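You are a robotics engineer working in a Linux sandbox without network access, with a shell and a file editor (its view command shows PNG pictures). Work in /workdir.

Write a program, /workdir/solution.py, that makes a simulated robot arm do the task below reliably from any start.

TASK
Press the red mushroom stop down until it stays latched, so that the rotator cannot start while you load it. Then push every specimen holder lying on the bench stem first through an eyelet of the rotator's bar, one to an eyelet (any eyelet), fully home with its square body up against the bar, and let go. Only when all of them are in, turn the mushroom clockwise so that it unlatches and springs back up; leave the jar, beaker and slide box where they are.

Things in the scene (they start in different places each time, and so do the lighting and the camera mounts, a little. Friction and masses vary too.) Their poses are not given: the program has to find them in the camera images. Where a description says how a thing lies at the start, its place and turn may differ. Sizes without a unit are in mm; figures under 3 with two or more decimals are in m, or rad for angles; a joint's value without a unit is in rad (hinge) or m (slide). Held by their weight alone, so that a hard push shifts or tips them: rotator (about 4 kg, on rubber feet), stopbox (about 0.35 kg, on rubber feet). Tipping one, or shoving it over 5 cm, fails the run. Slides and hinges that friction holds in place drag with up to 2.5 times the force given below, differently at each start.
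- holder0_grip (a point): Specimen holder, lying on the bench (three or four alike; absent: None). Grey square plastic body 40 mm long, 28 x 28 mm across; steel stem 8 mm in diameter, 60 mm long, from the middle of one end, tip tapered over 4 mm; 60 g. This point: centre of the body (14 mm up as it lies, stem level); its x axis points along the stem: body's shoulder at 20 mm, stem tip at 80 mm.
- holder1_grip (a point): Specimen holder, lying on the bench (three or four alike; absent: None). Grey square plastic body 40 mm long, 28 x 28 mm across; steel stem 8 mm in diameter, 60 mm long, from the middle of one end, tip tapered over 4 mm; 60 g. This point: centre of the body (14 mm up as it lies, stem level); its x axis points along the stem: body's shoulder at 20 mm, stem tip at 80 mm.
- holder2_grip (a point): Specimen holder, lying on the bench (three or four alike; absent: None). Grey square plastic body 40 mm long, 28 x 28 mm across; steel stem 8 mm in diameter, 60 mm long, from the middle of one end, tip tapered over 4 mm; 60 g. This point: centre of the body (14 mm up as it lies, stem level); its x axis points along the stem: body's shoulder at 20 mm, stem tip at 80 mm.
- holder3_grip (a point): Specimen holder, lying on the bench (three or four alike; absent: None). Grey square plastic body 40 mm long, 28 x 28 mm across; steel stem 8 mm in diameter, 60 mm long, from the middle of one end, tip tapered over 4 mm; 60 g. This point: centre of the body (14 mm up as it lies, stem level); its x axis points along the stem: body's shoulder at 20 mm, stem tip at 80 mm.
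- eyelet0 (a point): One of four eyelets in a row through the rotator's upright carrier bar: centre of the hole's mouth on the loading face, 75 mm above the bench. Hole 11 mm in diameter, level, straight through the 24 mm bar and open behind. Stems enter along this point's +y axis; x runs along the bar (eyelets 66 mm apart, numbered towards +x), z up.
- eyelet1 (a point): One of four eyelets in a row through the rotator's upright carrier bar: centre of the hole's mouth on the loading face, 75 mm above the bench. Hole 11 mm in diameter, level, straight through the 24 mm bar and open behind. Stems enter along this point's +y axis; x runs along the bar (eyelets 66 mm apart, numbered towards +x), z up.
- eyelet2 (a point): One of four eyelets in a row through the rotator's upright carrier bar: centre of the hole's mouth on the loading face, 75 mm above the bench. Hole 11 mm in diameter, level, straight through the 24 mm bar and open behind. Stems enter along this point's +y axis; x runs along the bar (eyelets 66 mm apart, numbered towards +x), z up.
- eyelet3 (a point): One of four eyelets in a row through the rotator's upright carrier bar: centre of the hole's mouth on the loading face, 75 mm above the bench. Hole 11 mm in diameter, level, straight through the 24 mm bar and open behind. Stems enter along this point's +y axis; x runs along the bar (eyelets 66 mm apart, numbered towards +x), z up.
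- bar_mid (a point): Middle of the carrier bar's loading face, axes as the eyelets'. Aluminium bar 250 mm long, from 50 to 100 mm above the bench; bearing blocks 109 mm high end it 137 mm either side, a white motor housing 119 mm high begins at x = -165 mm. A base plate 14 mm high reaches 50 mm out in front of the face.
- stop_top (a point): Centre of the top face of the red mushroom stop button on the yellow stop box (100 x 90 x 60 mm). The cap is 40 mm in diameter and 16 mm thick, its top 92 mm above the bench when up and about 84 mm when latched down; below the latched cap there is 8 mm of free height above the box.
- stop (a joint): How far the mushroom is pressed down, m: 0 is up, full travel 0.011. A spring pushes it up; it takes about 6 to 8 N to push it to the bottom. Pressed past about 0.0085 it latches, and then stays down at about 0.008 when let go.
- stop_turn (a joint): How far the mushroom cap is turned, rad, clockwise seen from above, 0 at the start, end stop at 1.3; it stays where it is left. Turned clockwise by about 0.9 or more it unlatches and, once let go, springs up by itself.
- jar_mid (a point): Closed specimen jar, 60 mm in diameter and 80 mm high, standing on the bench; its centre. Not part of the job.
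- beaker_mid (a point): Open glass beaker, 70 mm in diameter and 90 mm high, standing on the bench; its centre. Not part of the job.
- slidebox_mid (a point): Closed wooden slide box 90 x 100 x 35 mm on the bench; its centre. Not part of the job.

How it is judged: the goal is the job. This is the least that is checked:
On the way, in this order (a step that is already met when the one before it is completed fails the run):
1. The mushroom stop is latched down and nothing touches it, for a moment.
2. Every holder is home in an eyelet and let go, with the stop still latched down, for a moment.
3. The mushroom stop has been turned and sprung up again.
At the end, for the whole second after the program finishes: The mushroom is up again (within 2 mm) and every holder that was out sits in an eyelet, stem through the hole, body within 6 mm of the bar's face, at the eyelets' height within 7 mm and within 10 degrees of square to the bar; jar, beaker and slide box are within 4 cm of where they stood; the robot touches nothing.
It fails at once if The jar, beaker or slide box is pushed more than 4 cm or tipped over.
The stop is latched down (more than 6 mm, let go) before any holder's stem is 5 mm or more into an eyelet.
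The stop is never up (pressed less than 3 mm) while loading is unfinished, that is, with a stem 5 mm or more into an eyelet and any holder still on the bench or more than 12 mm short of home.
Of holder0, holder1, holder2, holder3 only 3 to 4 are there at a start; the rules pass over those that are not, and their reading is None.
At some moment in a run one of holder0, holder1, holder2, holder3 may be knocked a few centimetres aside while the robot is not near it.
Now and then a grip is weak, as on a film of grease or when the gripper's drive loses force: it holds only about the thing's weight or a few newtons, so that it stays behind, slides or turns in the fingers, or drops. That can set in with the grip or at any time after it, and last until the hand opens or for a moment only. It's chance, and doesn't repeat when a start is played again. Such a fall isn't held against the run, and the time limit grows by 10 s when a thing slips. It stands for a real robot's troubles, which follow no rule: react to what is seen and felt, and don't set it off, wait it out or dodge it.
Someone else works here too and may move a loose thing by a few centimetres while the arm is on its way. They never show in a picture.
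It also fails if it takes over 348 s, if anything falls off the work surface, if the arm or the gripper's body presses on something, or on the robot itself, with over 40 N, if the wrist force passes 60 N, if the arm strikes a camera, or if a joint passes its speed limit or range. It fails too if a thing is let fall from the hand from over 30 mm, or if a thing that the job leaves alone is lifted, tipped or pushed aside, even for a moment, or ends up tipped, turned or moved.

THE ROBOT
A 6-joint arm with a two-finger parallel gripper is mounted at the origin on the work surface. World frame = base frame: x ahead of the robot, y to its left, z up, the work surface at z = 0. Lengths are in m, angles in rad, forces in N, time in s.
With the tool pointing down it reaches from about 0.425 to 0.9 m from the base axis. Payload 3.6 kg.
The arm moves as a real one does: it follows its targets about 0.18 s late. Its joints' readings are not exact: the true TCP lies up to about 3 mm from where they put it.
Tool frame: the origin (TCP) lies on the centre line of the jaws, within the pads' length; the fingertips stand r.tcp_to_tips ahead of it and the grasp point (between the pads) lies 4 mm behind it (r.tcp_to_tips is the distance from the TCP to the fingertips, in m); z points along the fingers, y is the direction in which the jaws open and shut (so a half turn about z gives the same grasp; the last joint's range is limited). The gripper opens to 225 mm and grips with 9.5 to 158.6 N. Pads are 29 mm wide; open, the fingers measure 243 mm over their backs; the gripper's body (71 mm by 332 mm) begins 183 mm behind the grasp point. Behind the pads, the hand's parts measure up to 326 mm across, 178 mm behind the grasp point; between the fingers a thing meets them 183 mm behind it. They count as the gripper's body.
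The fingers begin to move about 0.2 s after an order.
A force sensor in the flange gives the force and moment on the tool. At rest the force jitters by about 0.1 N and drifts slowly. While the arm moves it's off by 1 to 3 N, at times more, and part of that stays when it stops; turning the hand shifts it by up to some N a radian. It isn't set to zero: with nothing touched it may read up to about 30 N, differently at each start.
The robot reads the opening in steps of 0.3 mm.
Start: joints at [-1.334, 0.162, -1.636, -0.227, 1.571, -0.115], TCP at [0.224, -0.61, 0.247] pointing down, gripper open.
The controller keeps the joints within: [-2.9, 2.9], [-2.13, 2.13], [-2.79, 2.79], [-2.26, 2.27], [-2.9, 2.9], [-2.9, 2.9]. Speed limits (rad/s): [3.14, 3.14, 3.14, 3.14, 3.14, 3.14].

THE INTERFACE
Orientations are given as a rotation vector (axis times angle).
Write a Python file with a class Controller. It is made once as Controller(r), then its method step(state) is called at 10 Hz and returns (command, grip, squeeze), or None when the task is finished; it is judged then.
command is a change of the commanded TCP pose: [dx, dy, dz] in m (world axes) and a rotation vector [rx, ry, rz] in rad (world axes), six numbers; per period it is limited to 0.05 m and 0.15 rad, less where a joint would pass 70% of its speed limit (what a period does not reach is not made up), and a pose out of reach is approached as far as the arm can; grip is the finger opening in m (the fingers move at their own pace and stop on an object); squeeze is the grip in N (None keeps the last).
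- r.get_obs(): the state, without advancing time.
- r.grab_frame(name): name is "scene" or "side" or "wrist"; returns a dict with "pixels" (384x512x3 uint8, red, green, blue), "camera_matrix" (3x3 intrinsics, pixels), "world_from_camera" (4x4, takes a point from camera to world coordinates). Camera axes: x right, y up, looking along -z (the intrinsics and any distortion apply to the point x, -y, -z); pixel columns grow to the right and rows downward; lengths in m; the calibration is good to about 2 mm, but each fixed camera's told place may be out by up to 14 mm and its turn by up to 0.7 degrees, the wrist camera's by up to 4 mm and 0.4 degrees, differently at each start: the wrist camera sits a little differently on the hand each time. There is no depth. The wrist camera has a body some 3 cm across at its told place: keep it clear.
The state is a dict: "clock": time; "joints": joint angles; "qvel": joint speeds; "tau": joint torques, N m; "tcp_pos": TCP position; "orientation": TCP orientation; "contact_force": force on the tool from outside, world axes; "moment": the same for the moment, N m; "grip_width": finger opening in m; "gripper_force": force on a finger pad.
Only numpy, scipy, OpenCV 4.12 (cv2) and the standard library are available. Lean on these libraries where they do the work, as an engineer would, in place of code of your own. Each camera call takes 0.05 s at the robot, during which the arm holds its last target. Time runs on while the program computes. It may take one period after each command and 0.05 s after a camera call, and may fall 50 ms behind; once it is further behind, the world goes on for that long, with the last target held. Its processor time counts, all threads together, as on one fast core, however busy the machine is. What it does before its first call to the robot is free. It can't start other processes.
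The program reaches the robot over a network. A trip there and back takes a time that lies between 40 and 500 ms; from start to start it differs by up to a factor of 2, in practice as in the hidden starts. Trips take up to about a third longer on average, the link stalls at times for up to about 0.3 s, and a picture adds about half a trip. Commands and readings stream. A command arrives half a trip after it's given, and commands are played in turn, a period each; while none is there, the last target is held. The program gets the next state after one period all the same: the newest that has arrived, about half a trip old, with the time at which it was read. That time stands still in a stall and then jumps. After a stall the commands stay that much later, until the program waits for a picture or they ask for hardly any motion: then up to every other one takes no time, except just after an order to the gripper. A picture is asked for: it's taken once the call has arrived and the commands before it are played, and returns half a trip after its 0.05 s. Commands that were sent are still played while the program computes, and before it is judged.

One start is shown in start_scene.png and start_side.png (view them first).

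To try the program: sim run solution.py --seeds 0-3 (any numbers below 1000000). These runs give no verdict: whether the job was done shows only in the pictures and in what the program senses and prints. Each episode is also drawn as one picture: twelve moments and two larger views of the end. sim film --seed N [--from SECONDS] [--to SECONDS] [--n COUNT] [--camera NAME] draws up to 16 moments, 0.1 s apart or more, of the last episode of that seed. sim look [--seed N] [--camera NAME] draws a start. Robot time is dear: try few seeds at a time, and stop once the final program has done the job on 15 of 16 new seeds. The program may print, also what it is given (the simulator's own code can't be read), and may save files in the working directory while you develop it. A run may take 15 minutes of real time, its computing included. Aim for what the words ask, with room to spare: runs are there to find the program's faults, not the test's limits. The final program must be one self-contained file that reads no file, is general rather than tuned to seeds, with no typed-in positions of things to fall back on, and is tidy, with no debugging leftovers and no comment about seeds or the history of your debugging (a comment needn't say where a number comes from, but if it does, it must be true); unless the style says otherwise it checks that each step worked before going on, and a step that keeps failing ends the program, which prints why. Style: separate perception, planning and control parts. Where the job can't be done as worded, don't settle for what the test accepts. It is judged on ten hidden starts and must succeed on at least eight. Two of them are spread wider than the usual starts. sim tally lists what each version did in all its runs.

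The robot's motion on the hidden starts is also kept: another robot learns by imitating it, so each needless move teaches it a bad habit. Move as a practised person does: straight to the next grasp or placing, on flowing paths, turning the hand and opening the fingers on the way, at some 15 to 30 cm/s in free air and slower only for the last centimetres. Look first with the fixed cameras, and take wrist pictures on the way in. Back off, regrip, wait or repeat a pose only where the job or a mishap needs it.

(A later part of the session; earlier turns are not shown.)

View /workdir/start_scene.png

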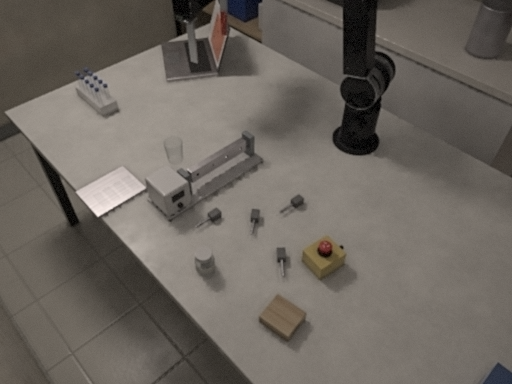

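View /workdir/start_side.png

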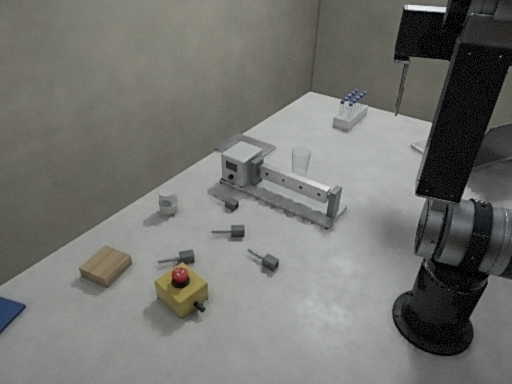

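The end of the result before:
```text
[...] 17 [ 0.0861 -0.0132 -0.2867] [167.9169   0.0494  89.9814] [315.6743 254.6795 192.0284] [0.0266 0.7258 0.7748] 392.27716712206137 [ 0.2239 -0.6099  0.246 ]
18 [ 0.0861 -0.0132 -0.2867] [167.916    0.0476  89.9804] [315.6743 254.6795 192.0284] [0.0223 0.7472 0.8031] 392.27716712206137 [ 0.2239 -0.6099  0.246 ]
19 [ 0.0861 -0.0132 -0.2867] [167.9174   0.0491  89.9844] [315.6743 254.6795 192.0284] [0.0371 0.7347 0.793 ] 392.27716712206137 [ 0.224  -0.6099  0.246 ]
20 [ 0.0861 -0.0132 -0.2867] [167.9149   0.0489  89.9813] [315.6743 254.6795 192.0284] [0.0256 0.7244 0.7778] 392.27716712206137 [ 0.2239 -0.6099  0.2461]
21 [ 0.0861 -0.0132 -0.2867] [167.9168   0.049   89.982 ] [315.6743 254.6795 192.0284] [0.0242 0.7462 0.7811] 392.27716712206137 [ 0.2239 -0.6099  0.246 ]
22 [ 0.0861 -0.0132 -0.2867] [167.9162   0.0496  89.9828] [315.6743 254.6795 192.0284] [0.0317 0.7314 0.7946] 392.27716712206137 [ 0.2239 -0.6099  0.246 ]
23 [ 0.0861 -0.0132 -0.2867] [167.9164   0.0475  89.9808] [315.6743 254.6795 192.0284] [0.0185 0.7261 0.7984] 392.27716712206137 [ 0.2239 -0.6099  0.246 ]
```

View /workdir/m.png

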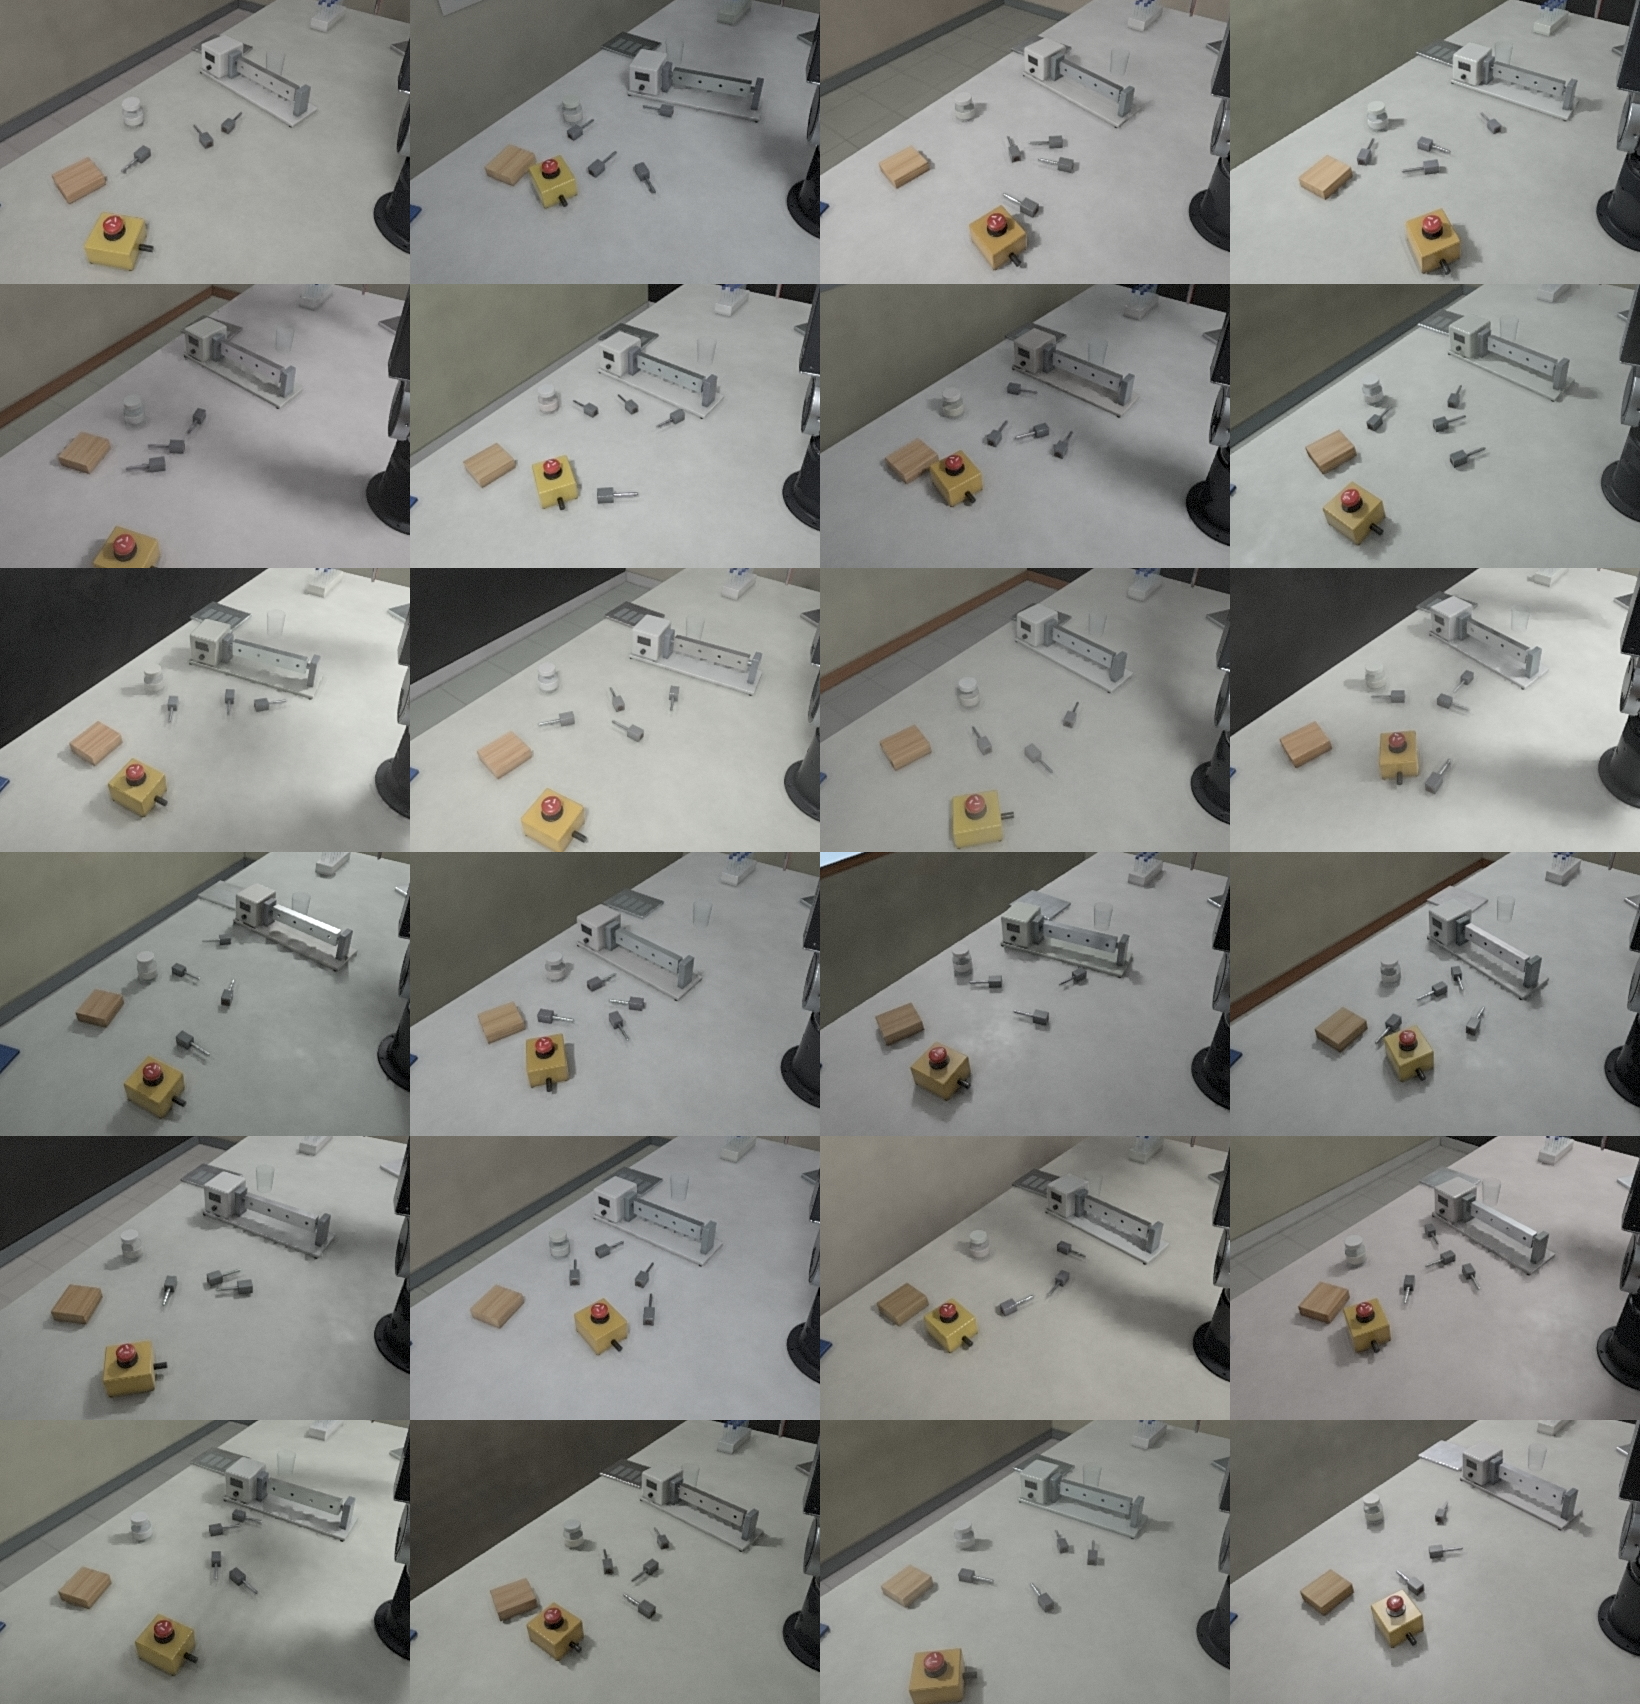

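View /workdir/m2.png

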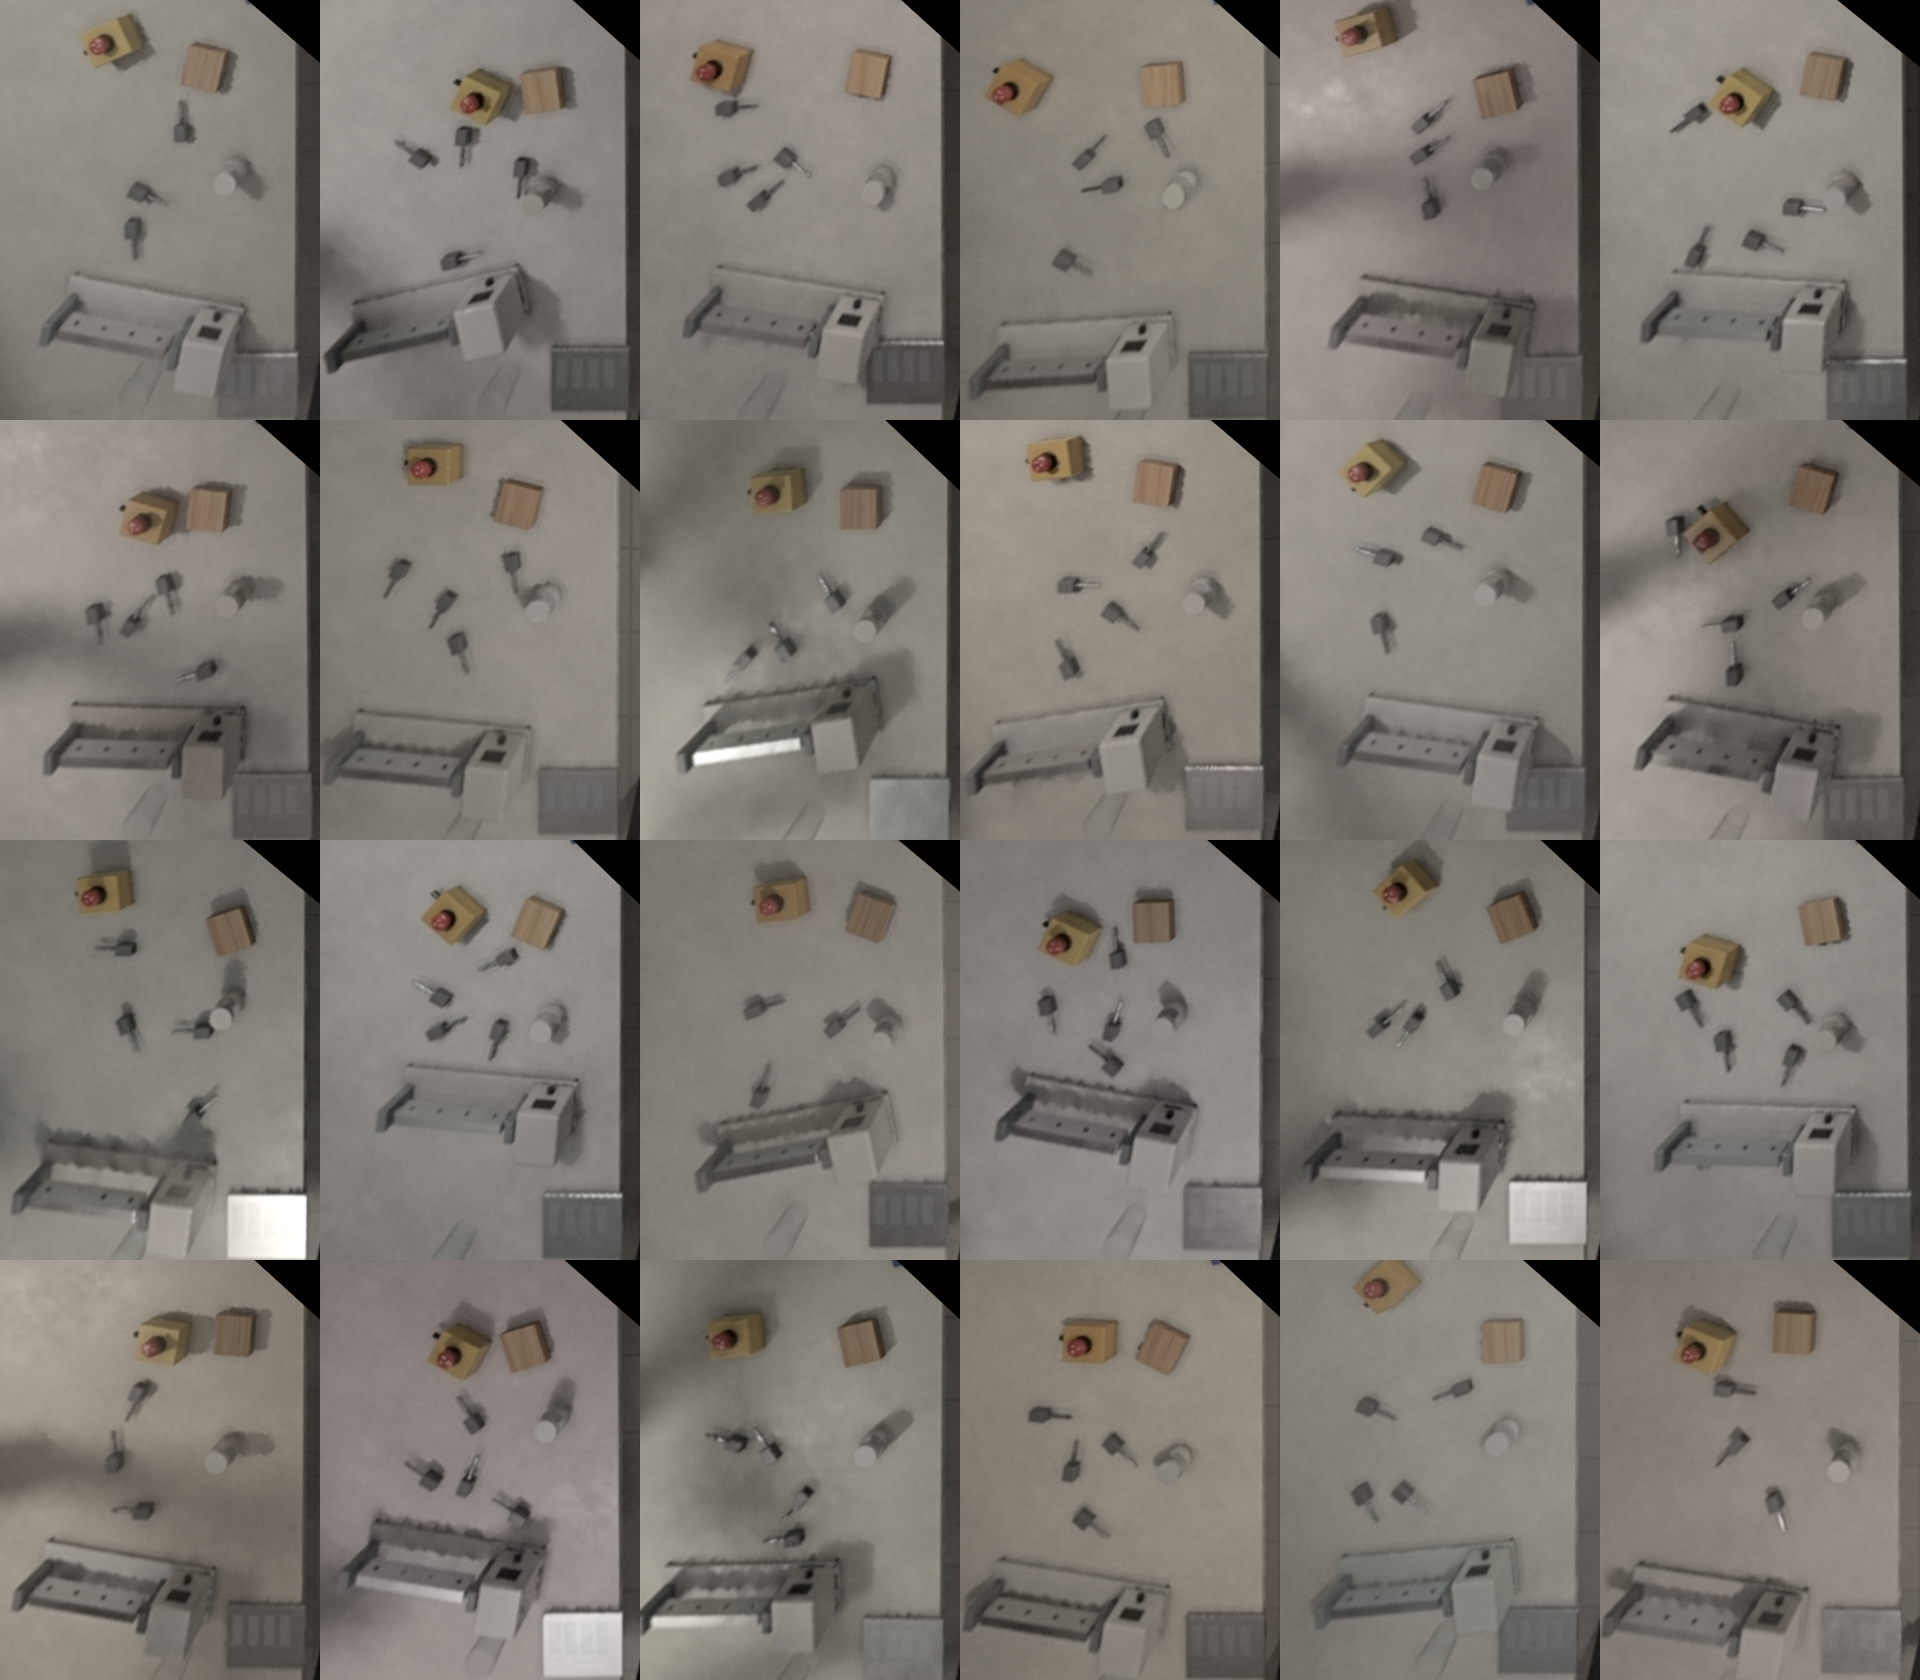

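```bash
cd /workdir; python3 -c "
import pickle,glob,cv2,numpy as np
fr,log=pickle.load(open(sorted(glob.glob('data/p1*'))[-1],'rb'))
im=[f['pixels'][...,::-1] for f in fr]
z=lambda a,k:cv2.resize(a,None,fx=k,fy=k,interpolation=cv2.INTER_CUBIC)
cv2.imwrite('m.png',np.vstack([z(im[5][0:150,132:512],4),z(im[6][20:230,132:512],4),z(im[8][160:300,0:380],4)]))
W=[pickle.load(open(f'data/s{i}.pkl','rb'))[2]['pixels'][...,::-1] for i in (0,4,8,12,20,22)]
cv2.imwrite('m2.png',np.vstack([np.hstack([z(np.hstack([w[190:315,80:170],w[190:315,375:475]]),4) for w in W[i:i+2]]) for i in (0,2,4)]))
"
```

View /workdir/m.png

View /workdir/m2.png

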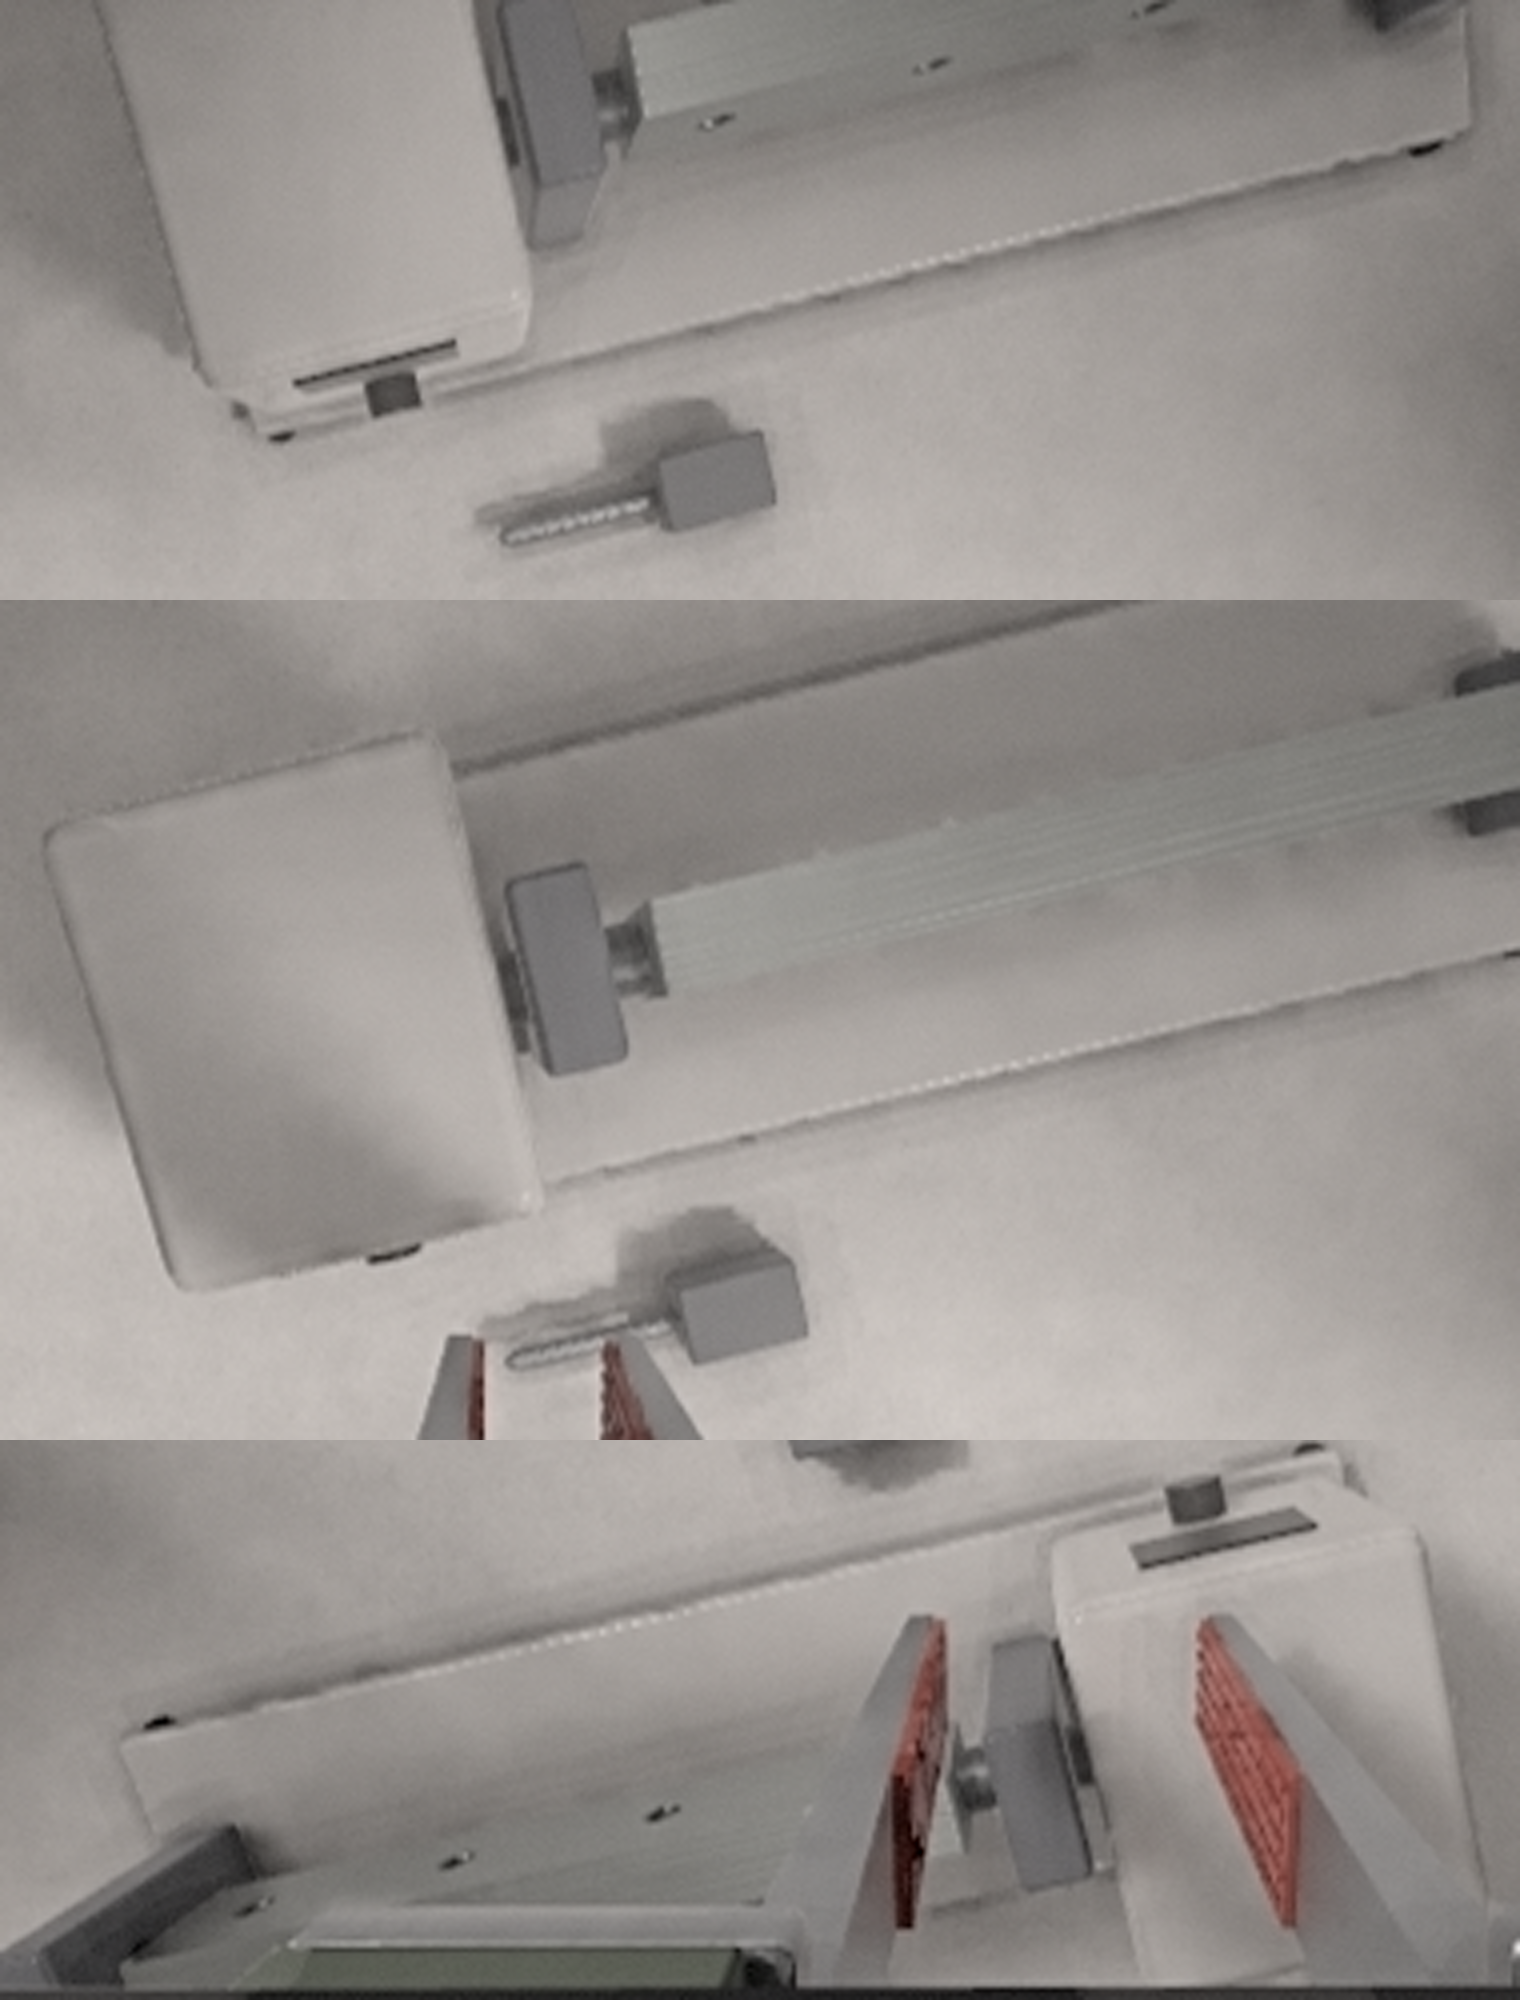

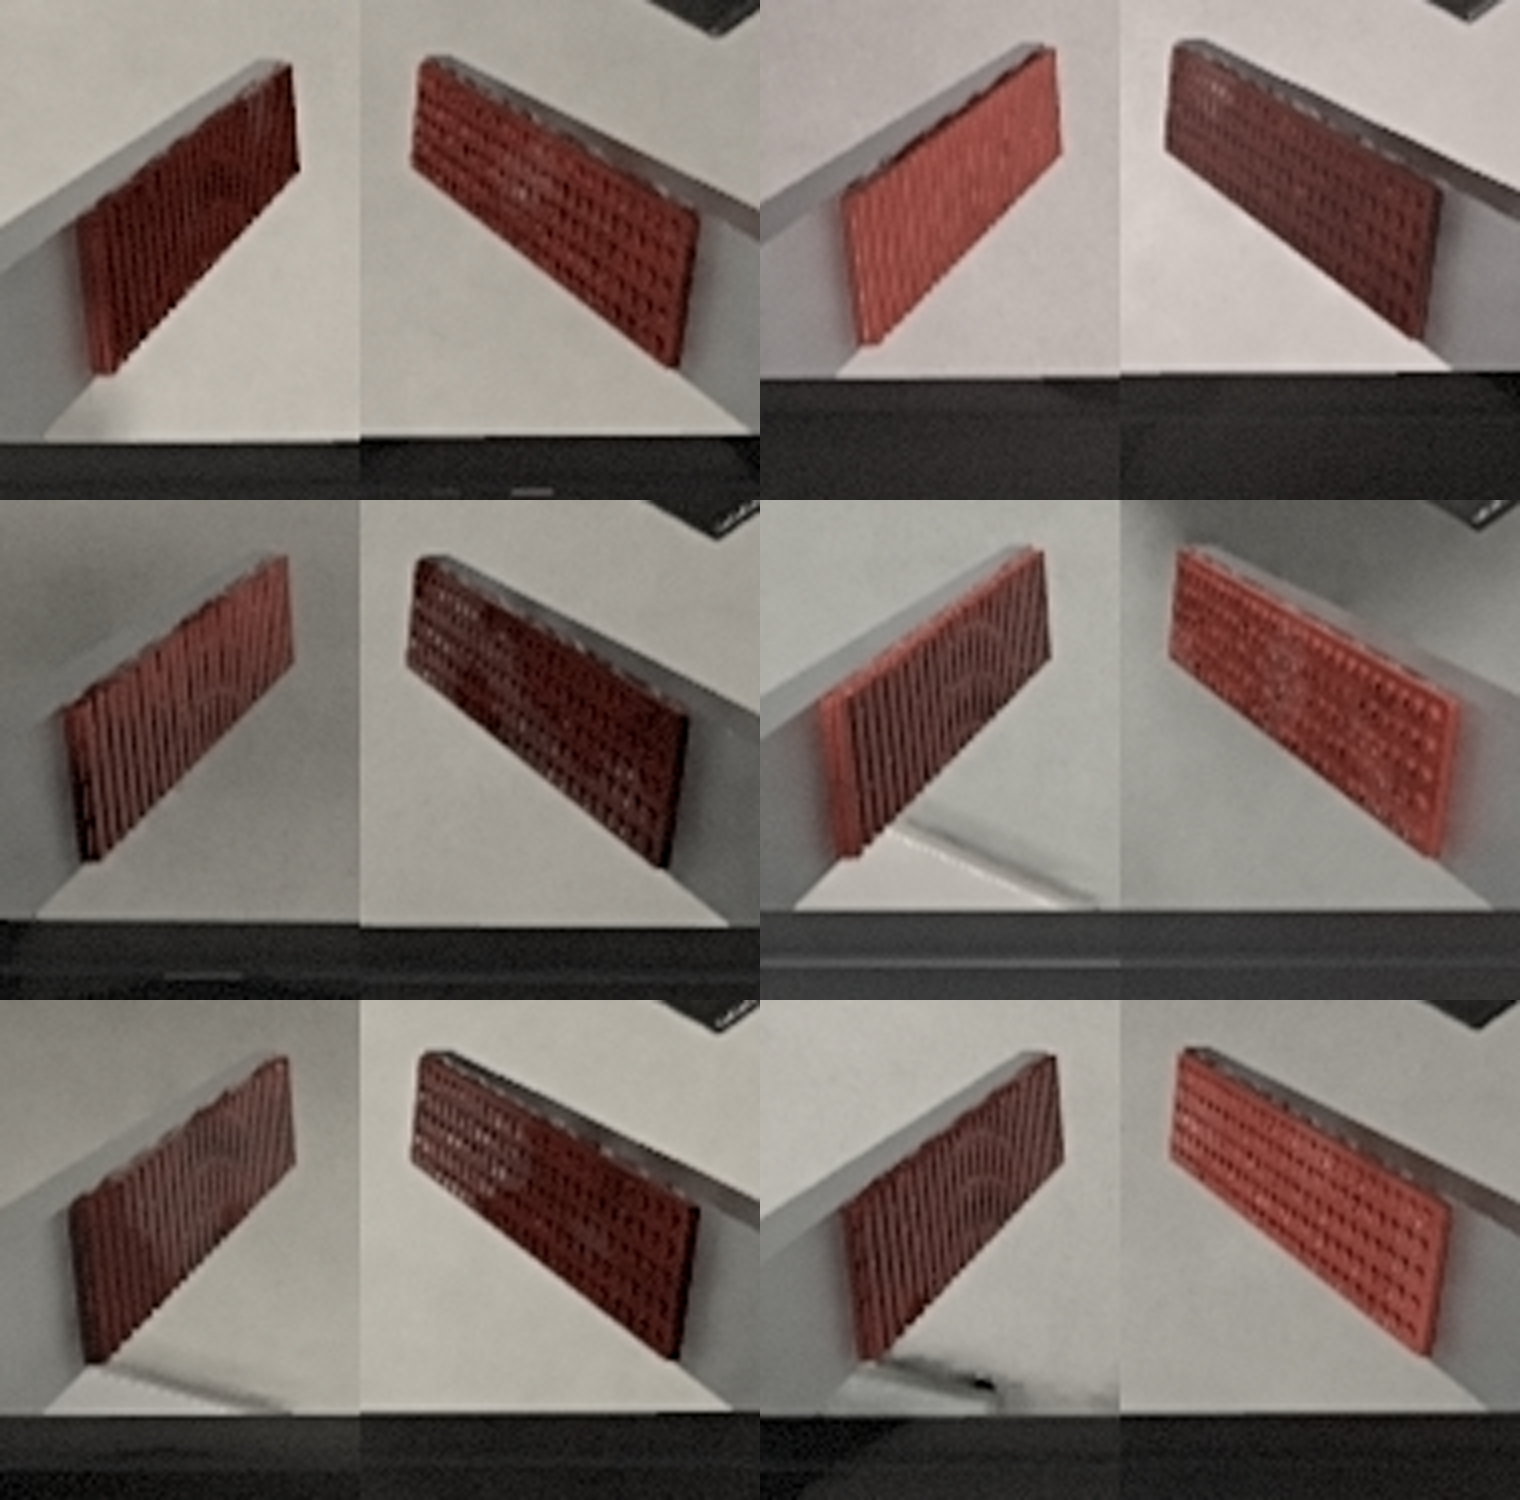

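```bash
cd /workdir; cat > dev/p_base.py <<'E'
"""Latch the stop, load every specimen holder into the rotator, release the stop.

Perception  fits edge models of the things to the pictures.
Planning    chooses grasps and eyelets and turns waypoints into smooth, timed paths.
Control     streams the paths, watches force and grip, and checks every step of the job.

The hand always points down, so a pose of the hand or of a thing is (x, y, z, yaw).
"""
from dataclasses import dataclass
from functools import cached_property

import cv2
import numpy as np
from scipy.ndimage import gaussian_filter1d, maximum_filter
from scipy.optimize import least_squares
from scipy.spatial.transform import Rotation

MM = 1e-3

# The things.
BODY_HALF = np.array([20, 14, 14]) * MM
STEM_RADIUS, STEM_TIP = 4 * MM, 80 * MM
EYELET_X, EYELET_Z = np.array([-99, -33, 33, 99]) * MM, 75 * MM
PLATE_TOP = 14 * MM
CAP_RADIUS, CAP_UP, CAP_LATCHED, CAP_BOTTOMED = 20 * MM, 92 * MM, 84 * MM, 81 * MM

# The robot.
PAD_HALF = 14.5 * MM
REACH = (0.40, 0.92)


class Failure(Exception):
    """A step of the job that cannot be made to work."""


def wrap(angle):
    return (angle + np.pi) % (2 * np.pi) - np.pi


def turn(yaw):
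    c, s = np.cos(yaw), np.sin(yaw)
    return np.array([[c, -s, 0], [s, c, 0], [0, 0, 1]])


def to_world(pose, points):
    return np.asarray(points) @ turn(pose[3]).T + pose[:3]


def to_local(pose, points):
    return (np.asarray(points) - pose[:3]) @ turn(pose[3])


def rigid(rotvec, shift):
    matrix = np.eye(4)
    matrix[:3, :3] = Rotation.from_rotvec(rotvec).as_matrix()
    matrix[:3, 3] = shift
    return matrix


def transform(matrix, points):
    return np.asarray(points) @ matrix[:3, :3].T + matrix[:3, 3]


def unit(vectors):
    return vectors / (np.linalg.norm(vectors, axis=-1, keepdims=True) + 1e-12)


# ======================================================================================
# Perception
# ======================================================================================

def sample(image, uv):
    """Bilinear samples of an image at an array of pixel positions (at least 2-D)."""
    flat = np.ascontiguousarray(uv, np.float32).reshape(len(uv), -1, 2)
    values = cv2.remap(image, flat, None, cv2.INTER_LINEAR, borderMode=cv2.BORDER_REPLICATE)
    return values.reshape(uv.shape[:-1] + image.shape[2:])


class View:
    """A picture with its camera; `clear` is 0 where the hand or the border hides the scene."""

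    def __init__(self, pixels, intrinsics, world_from_camera):
        self.rgb = pixels.astype(np.float32)
        self.grey = self.rgb.mean(axis=2)
        self.focal, self.centre = np.diag(intrinsics)[:2], intrinsics[:2, 2]
        self.axes = world_from_camera[:3, :3] * [1, -1, -1]
        self.eye = world_from_camera[:3, 3]
        self.clear = np.zeros_like(self.grey)
        self.clear[3:-3, 3:-3] = 1

    def project(self, points):
        local = (points - self.eye) @ self.axes
        return local[..., :2] / np.maximum(local[..., 2:], 0.01) * self.focal + self.centre

    def on_plane(self, uv, height):
        ray = self.axes @ np.append((uv - self.centre) / self.focal, 1)
        return self.eye + ray * (height - self.eye[2]) / ray[2]

    def pixel_size(self, point):
        return (point - self.eye) @ self.axes[:, 2] / self.focal[0]

    def hide(self, corners):
        hull = cv2.convexHull(np.round(self.project(corners)).astype(np.int32))
        cv2.fillConvexPoly(self.clear, hull, 0)

    def sees(self, uv):
        return sample(self.clear, uv) > 0.99

    @cached_property
    def log(self):
        return np.log(self.grey + 10)

    @cached_property
    def gradient(self):
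        return cv2.merge([cv2.Scharr(self.log, cv2.CV_32F, 1, 0, scale=1 / 32),
                          cv2.Scharr(self.log, cv2.CV_32F, 0, 1, scale=1 / 32)])

    @cached_property
    def red(self):
        """Positive on red; about zero on grey and on wood, negative on yellow."""
        r, g, b = cv2.split(self.rgb)
        return 255 * (r - 2 * g + b) / (r + 20)

    @cached_property
    def warm(self):
        """Large on red and on yellow, about zero on grey."""
        r, _, b = cv2.split(self.rgb)
        return 255 * (r - b) / (r + 20)


# An edge model is an array (pieces, 3, 3): the two ends of each short piece of edge, and a
# point on the thing's own side of it.

def line_edges(start, end, inside, piece):
    count = max(1, round(np.linalg.norm(np.subtract(end, start)) / piece))
    knots = np.linspace(start, end, count + 1)
    return np.stack([knots[:-1], knots[1:], np.tile(inside, (count, 1))], axis=1)


def box_corners(low, high):
    return np.array(np.meshgrid(*zip(low, high))).reshape(3, -1).T


def box_edges(low, high, eye, piece, trim=2 * MM):
    """The outline of a box seen from `eye`, and the creases between its visible faces."""
    bounds = np.array([low, high])
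    facing = np.array([eye < bounds[0], eye > bounds[1]])
    found = {1: [np.empty((0, 3, 3))], 2: [np.empty((0, 3, 3))]}
    for along, a, b in ((0, 1, 2), (1, 2, 0), (2, 0, 1)):
        for i, j in np.ndindex(2, 2):
            faces = int(facing[i, a]) + int(facing[j, b])
            if faces:
                ends = bounds + [[trim], [-trim]]
                ends[:, a], ends[:, b] = bounds[i, a], bounds[j, b]
                found[faces].append(line_edges(*ends, bounds.mean(axis=0), piece))
    return np.concatenate(found[1]), np.concatenate(found[2])


def midpoints_and_normals(uv):
    """Midpoints and outward normals of projected edge pieces."""
    middle = (uv[..., 0, :] + uv[..., 1, :]) / 2
    normal = unit(uv[..., 1, :] - uv[..., 0, :])[..., ::-1] * [1, -1]
    outward = np.sum(normal * (middle - uv[..., 2, :]), axis=-1, keepdims=True)
    return middle, normal * np.where(outward < 0, -1, 1)


def measure_edges(view, image, uv, polarity, reach):
    """Find each projected piece in the image within `reach` pixels: point, normal, weight.

    Polarity is 1 where the outside is brighter, -1 where it is darker, 0 where unknown.
    """
    middle, normal = midpoints_and_normals(uv)
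    offsets = np.arange(-reach - 1, reach + 1.01, 0.25)
    along = np.linspace(uv[:, 0], uv[:, 1], 7, axis=1)
    strips = along[:, :, None] + offsets[:, None] * normal[:, None, None]
    slope = 4 * gaussian_filter1d(sample(image, strips).mean(axis=1), 2.2, order=1, mode="nearest")
    sign = np.broadcast_to(polarity, len(uv))[:, None]
    slope = np.where(sign == 0, np.abs(slope), np.maximum(slope * sign, 0))
    peaks = np.where(slope == maximum_filter(slope, (1, 5)), slope, 0) * (np.abs(offsets) <= reach)
    best = np.argmax(peaks * np.exp(-0.5 * (offsets / reach) ** 2), axis=1)
    point = middle + offsets[best, None] * normal
    weight = np.clip((peaks[np.arange(len(uv)), best] - 1.5) / 8, 0, 1)
    return point, normal, weight * view.sees(along).all(axis=1)


def fit_edges(view, image, draw, start, spread, polarity, reaches):
    """Fit the parameters of `draw` (parameters -> projected edge model) to an image.

    `spread` is how far each parameter may plausibly lie from `start`. Returns the
    parameters and, for each piece, how well the image supports it (0 to 1, NaN if hidden).
    """
    start, spread = np.asarray(start, float), np.asarray(spread, float)
    scaled = np.zeros(len(start))
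    for reach in reaches:
        point, normal, weight = measure_edges(view, image, draw(start + scaled * spread),
                                              polarity, reach)

        def misses(trial):
            middle = draw(start + trial * spread)[:, :2].mean(axis=1)
            return np.sum((middle - point) * normal, axis=1)

        def residuals(trial):
            miss = misses(trial) / (0.25 * reach)
            return np.append(np.sign(miss) * np.sqrt(weight * np.log1p(miss ** 2)), trial)

        scaled = least_squares(residuals, scaled, method="lm", xtol=1e-3, ftol=1e-3).x
    fitted = start + scaled * spread
    visible = view.sees(draw(fitted)[:, :2]).all(axis=1)
    return fitted, np.where(visible, weight * (np.abs(misses(scaled)) < 1), np.nan)

E
cat > dev/a3.py <<'E'
exec(open('dev/p_base.py').read())
import pickle
np.set_printoptions(precision=2,suppress=True,linewidth=200)
out=[]
for i in range(24):
    f=pickle.load(open(f'data/s{i}.pkl','rb'))[2];o=f['obs']
    M=np.linalg.inv(rigid(o['orientation'],o['tcp_pos']))@f['world_from_camera']
    v=View(f['pixels'],f['camera_matrix'],M); h=o['grip_width']/2
    E=[]
    for s in(-1,1):
        ins=[0,s*h,-.03]
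        E+=[line_edges([-.012,s*h,.008],[.012,s*h,.008],ins,.006),line_edges([-PAD_HALF,s*h,.004],[-PAD_HALF,s*h,-.066],ins,.01)]
    n=[len(e) for e in E];E=np.concatenate(E)
    def draw(p): return v.project(transform(rigid(p[3:],p[:3]),E-v.eye)+v.eye)
    p,sup=fit_edges(v,v.rgb[...,1].copy(),draw,np.zeros(6),[.003]*3+[.003]*3,1,(8,3,1.5))
    uv=draw(p); pt,nn,w=measure_edges(v,v.rgb[...,1].copy(),uv,1,2); r=((pt-uv[:,:2].mean(1))*nn).sum(1)
    g=v.grey; rows=[]
    for c in (130,200,270,340,410):
        pr=gaussian_filter1d(g[275:320,c-8:c+8].mean(1),.7,order=1);k=pr.argmin();rows.append(275+k+.5*(pr[k-1]-pr[k+1])/(pr[k-1]-2*pr[k]+pr[k+1]))
    print(i,p*1000,np.nanmean(sup).round(2),r.std().round(2),np.array(rows),o['grip_width']);out.append(np.r_[p*1000,rows,r])
    if i==8:
        im=cv2.resize(f['pixels'][...,::-1],None,fx=4,fy=4,interpolation=cv2.INTER_CUBIC)
        for s in (-1,1):
            for lo,hi in (([-.0145,s*h,-.075],[.0145,s*(h+.003),.008]),):
                for q in v.project(transform(rigid(p[3:],p[:3]),box_corners(lo,hi)-v.eye)+v.eye): cv2.circle(im,tuple((q*4+1.5).round().astype(int)),2,(0,255,0),-1)
        cv2.imwrite('m.png',im[750:1300])
out=np.array(out);print(out.mean(0),out.std(0),sep='\n')
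A=np.c_[out[:,[0,2]],np.ones(24)];c=np.linalg.lstsq(A,out[:,8],rcond=None)[0];print(c,(A@c-out[:,8]).std())
E
python3 dev/a3.py
```

View /workdir/m.png

```text
0 [-0.42  2.91 -4.35  2.1  -0.94 -4.49] 1.0 0.11 [300.12 299.71 299.2  299.01 298.37] 0.224924
1 [ 0.05 -0.48 -3.77  0.9  -0.79 -2.2 ] 1.0 0.09 [296.95 296.82 296.31 296.2  296.17] 0.224924
2 [-1.11  2.75 -2.68 -2.46 -0.54  2.28] 1.0 0.0 [298.07 298.21 298.37 298.9  299.18] 0.224924
3 [ 1.48  2.   -5.12  1.07  0.11 -2.2 ] 1.0 0.13 [293.74 293.43 293.29 293.23 293.22] 0.224924
4 [ 2.51  2.39 -0.34  1.16 -0.32 -3.61] 1.0 0.11 [283.97 283.62 283.21 283.11 282.7 ] 0.224924
5 [ 4.38  2.76 -2.05 -1.63  0.79  0.97] 1.0 0.09 [280.11 280.26 280.25 280.62 280.76] 0.224924
6 [ 1.29  3.05 -6.17  0.25 -0.66 -3.06] 1.0 0.08 [297.19 297.01 296.74 296.34 296.24] 0.224924
7 [ 1.31  1.5  -4.25  0.36 -1.1  -2.94] 1.0 0.1 [293.24 293.07 292.74 292.28 292.2 ] 0.224924
8 [ 0.69  0.85 -4.18 -2.28 -0.72  2.27] 1.0 0.14 [294.81 295.15 295.3  295.72 296.16] 0.224924
9 [ 2.    3.71 -4.23 -1.04  0.12 -1.03] 1.0 0.0 [293.73 293.7  293.68 293.65 293.66] 0.224924
10 [-0.51 -0.31 -1.39  1.77 -0.1  -2.48] 1.0 0.05 [294.33 294.24 294.15 293.8  293.34] 0.224924
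11 [-1.34  3.72 -2.15 -2.72 -0.37  0.99] 1.0 0.08 [297.11 297.2  297.34 297.72 298.12] 0.224924
12 [ 2.65  1.29 -5.54  0.28 -0.36 -0.88] 1.0 0.09 [292.08 292.08 292.08 292.06 292.06] 0.224924
13 [ 1.78  4.19 -4.96 -2.07  0.32  0.25] 1.0 0.05 [295.1  295.17 295.22 295.3  295.54] 0.224924
14 [ 0.03  2.6  -3.72  0.18 -0.29 -1.23] 1.0 0.05 [297.67 297.4  297.25 297.21 297.12] 0.224924
15 [ 1.54 -1.53 -5.6   1.21 -1.11 -0.8 ] 1.0 0.16 [293.23 293.14 293.14 293.11 293.1 ] 0.224924
16 [-0.65  1.59 -5.09 -1.12 -0.9   0.13] 1.0 0.11 [300.5  300.83 300.98 301.05 301.13] 0.224924
17 [ 3.94  1.41 -6.07 -2.68 -0.34  2.65] 1.0 0.05 [288.59 289.07 289.17 289.67 290.12] 0.224924
18 [-0.69  2.31 -5.92 -1.59 -0.38  0.56] 1.0 0.08 [302.31 302.79 303.02 303.22 303.26] 0.224924
19 [ 0.97 -0.3  -2.88 -1.65  0.48  2.13] 1.0 0.1 [294.1  294.19 294.7  295.02 295.18] 0.224924
20 [ 1.57  2.25 -4.93  1.1  -1.27 -2.61] 1.0 0.12 [293.25 293.17 293.07 292.91 292.72] 0.224924
21 [ 2.96  2.69 -4.43 -1.49  0.07 -0.15] 1.0 0.05 [289.1  289.34 289.33 289.64 289.68] 0.224924
22 [ 0.6   2.89 -1.97 -0.13  0.52 -2.54] 1.0 0.09 [293.42 293.24 293.2  293.1  292.78] 0.224924
23 [ 0.46  2.43 -6.51 -2.14 -1.31  1.35] 1.0 0.13 [299.08 299.18 299.34 299.72 299.95] 0.224924
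[  1.06   1.94  -4.1   -0.53  -0.38  -0.69 294.24 294.25 294.21 294.27 294.28  -0.08   0.01  -0.04  -0.02   0.08   0.01   0.    -0.     0.01   0.02  -0.04  -0.02   0.01  -0.02  -0.04   0.06   0.01
   0.03  -0.01   0.    -0.03  -0.03]
[1.5  1.41 1.62 1.5  0.57 2.03 4.94 4.96 5.   5.   5.04 0.12 0.05 0.12 0.1  0.12 0.09 0.   0.07 0.05 0.07 0.14 0.07 0.05 0.07 0.12 0.11 0.09 0.08 0.05 0.   0.08 0.13]
[ -2.98  -1.6  290.84] 1.0085180415694317
```

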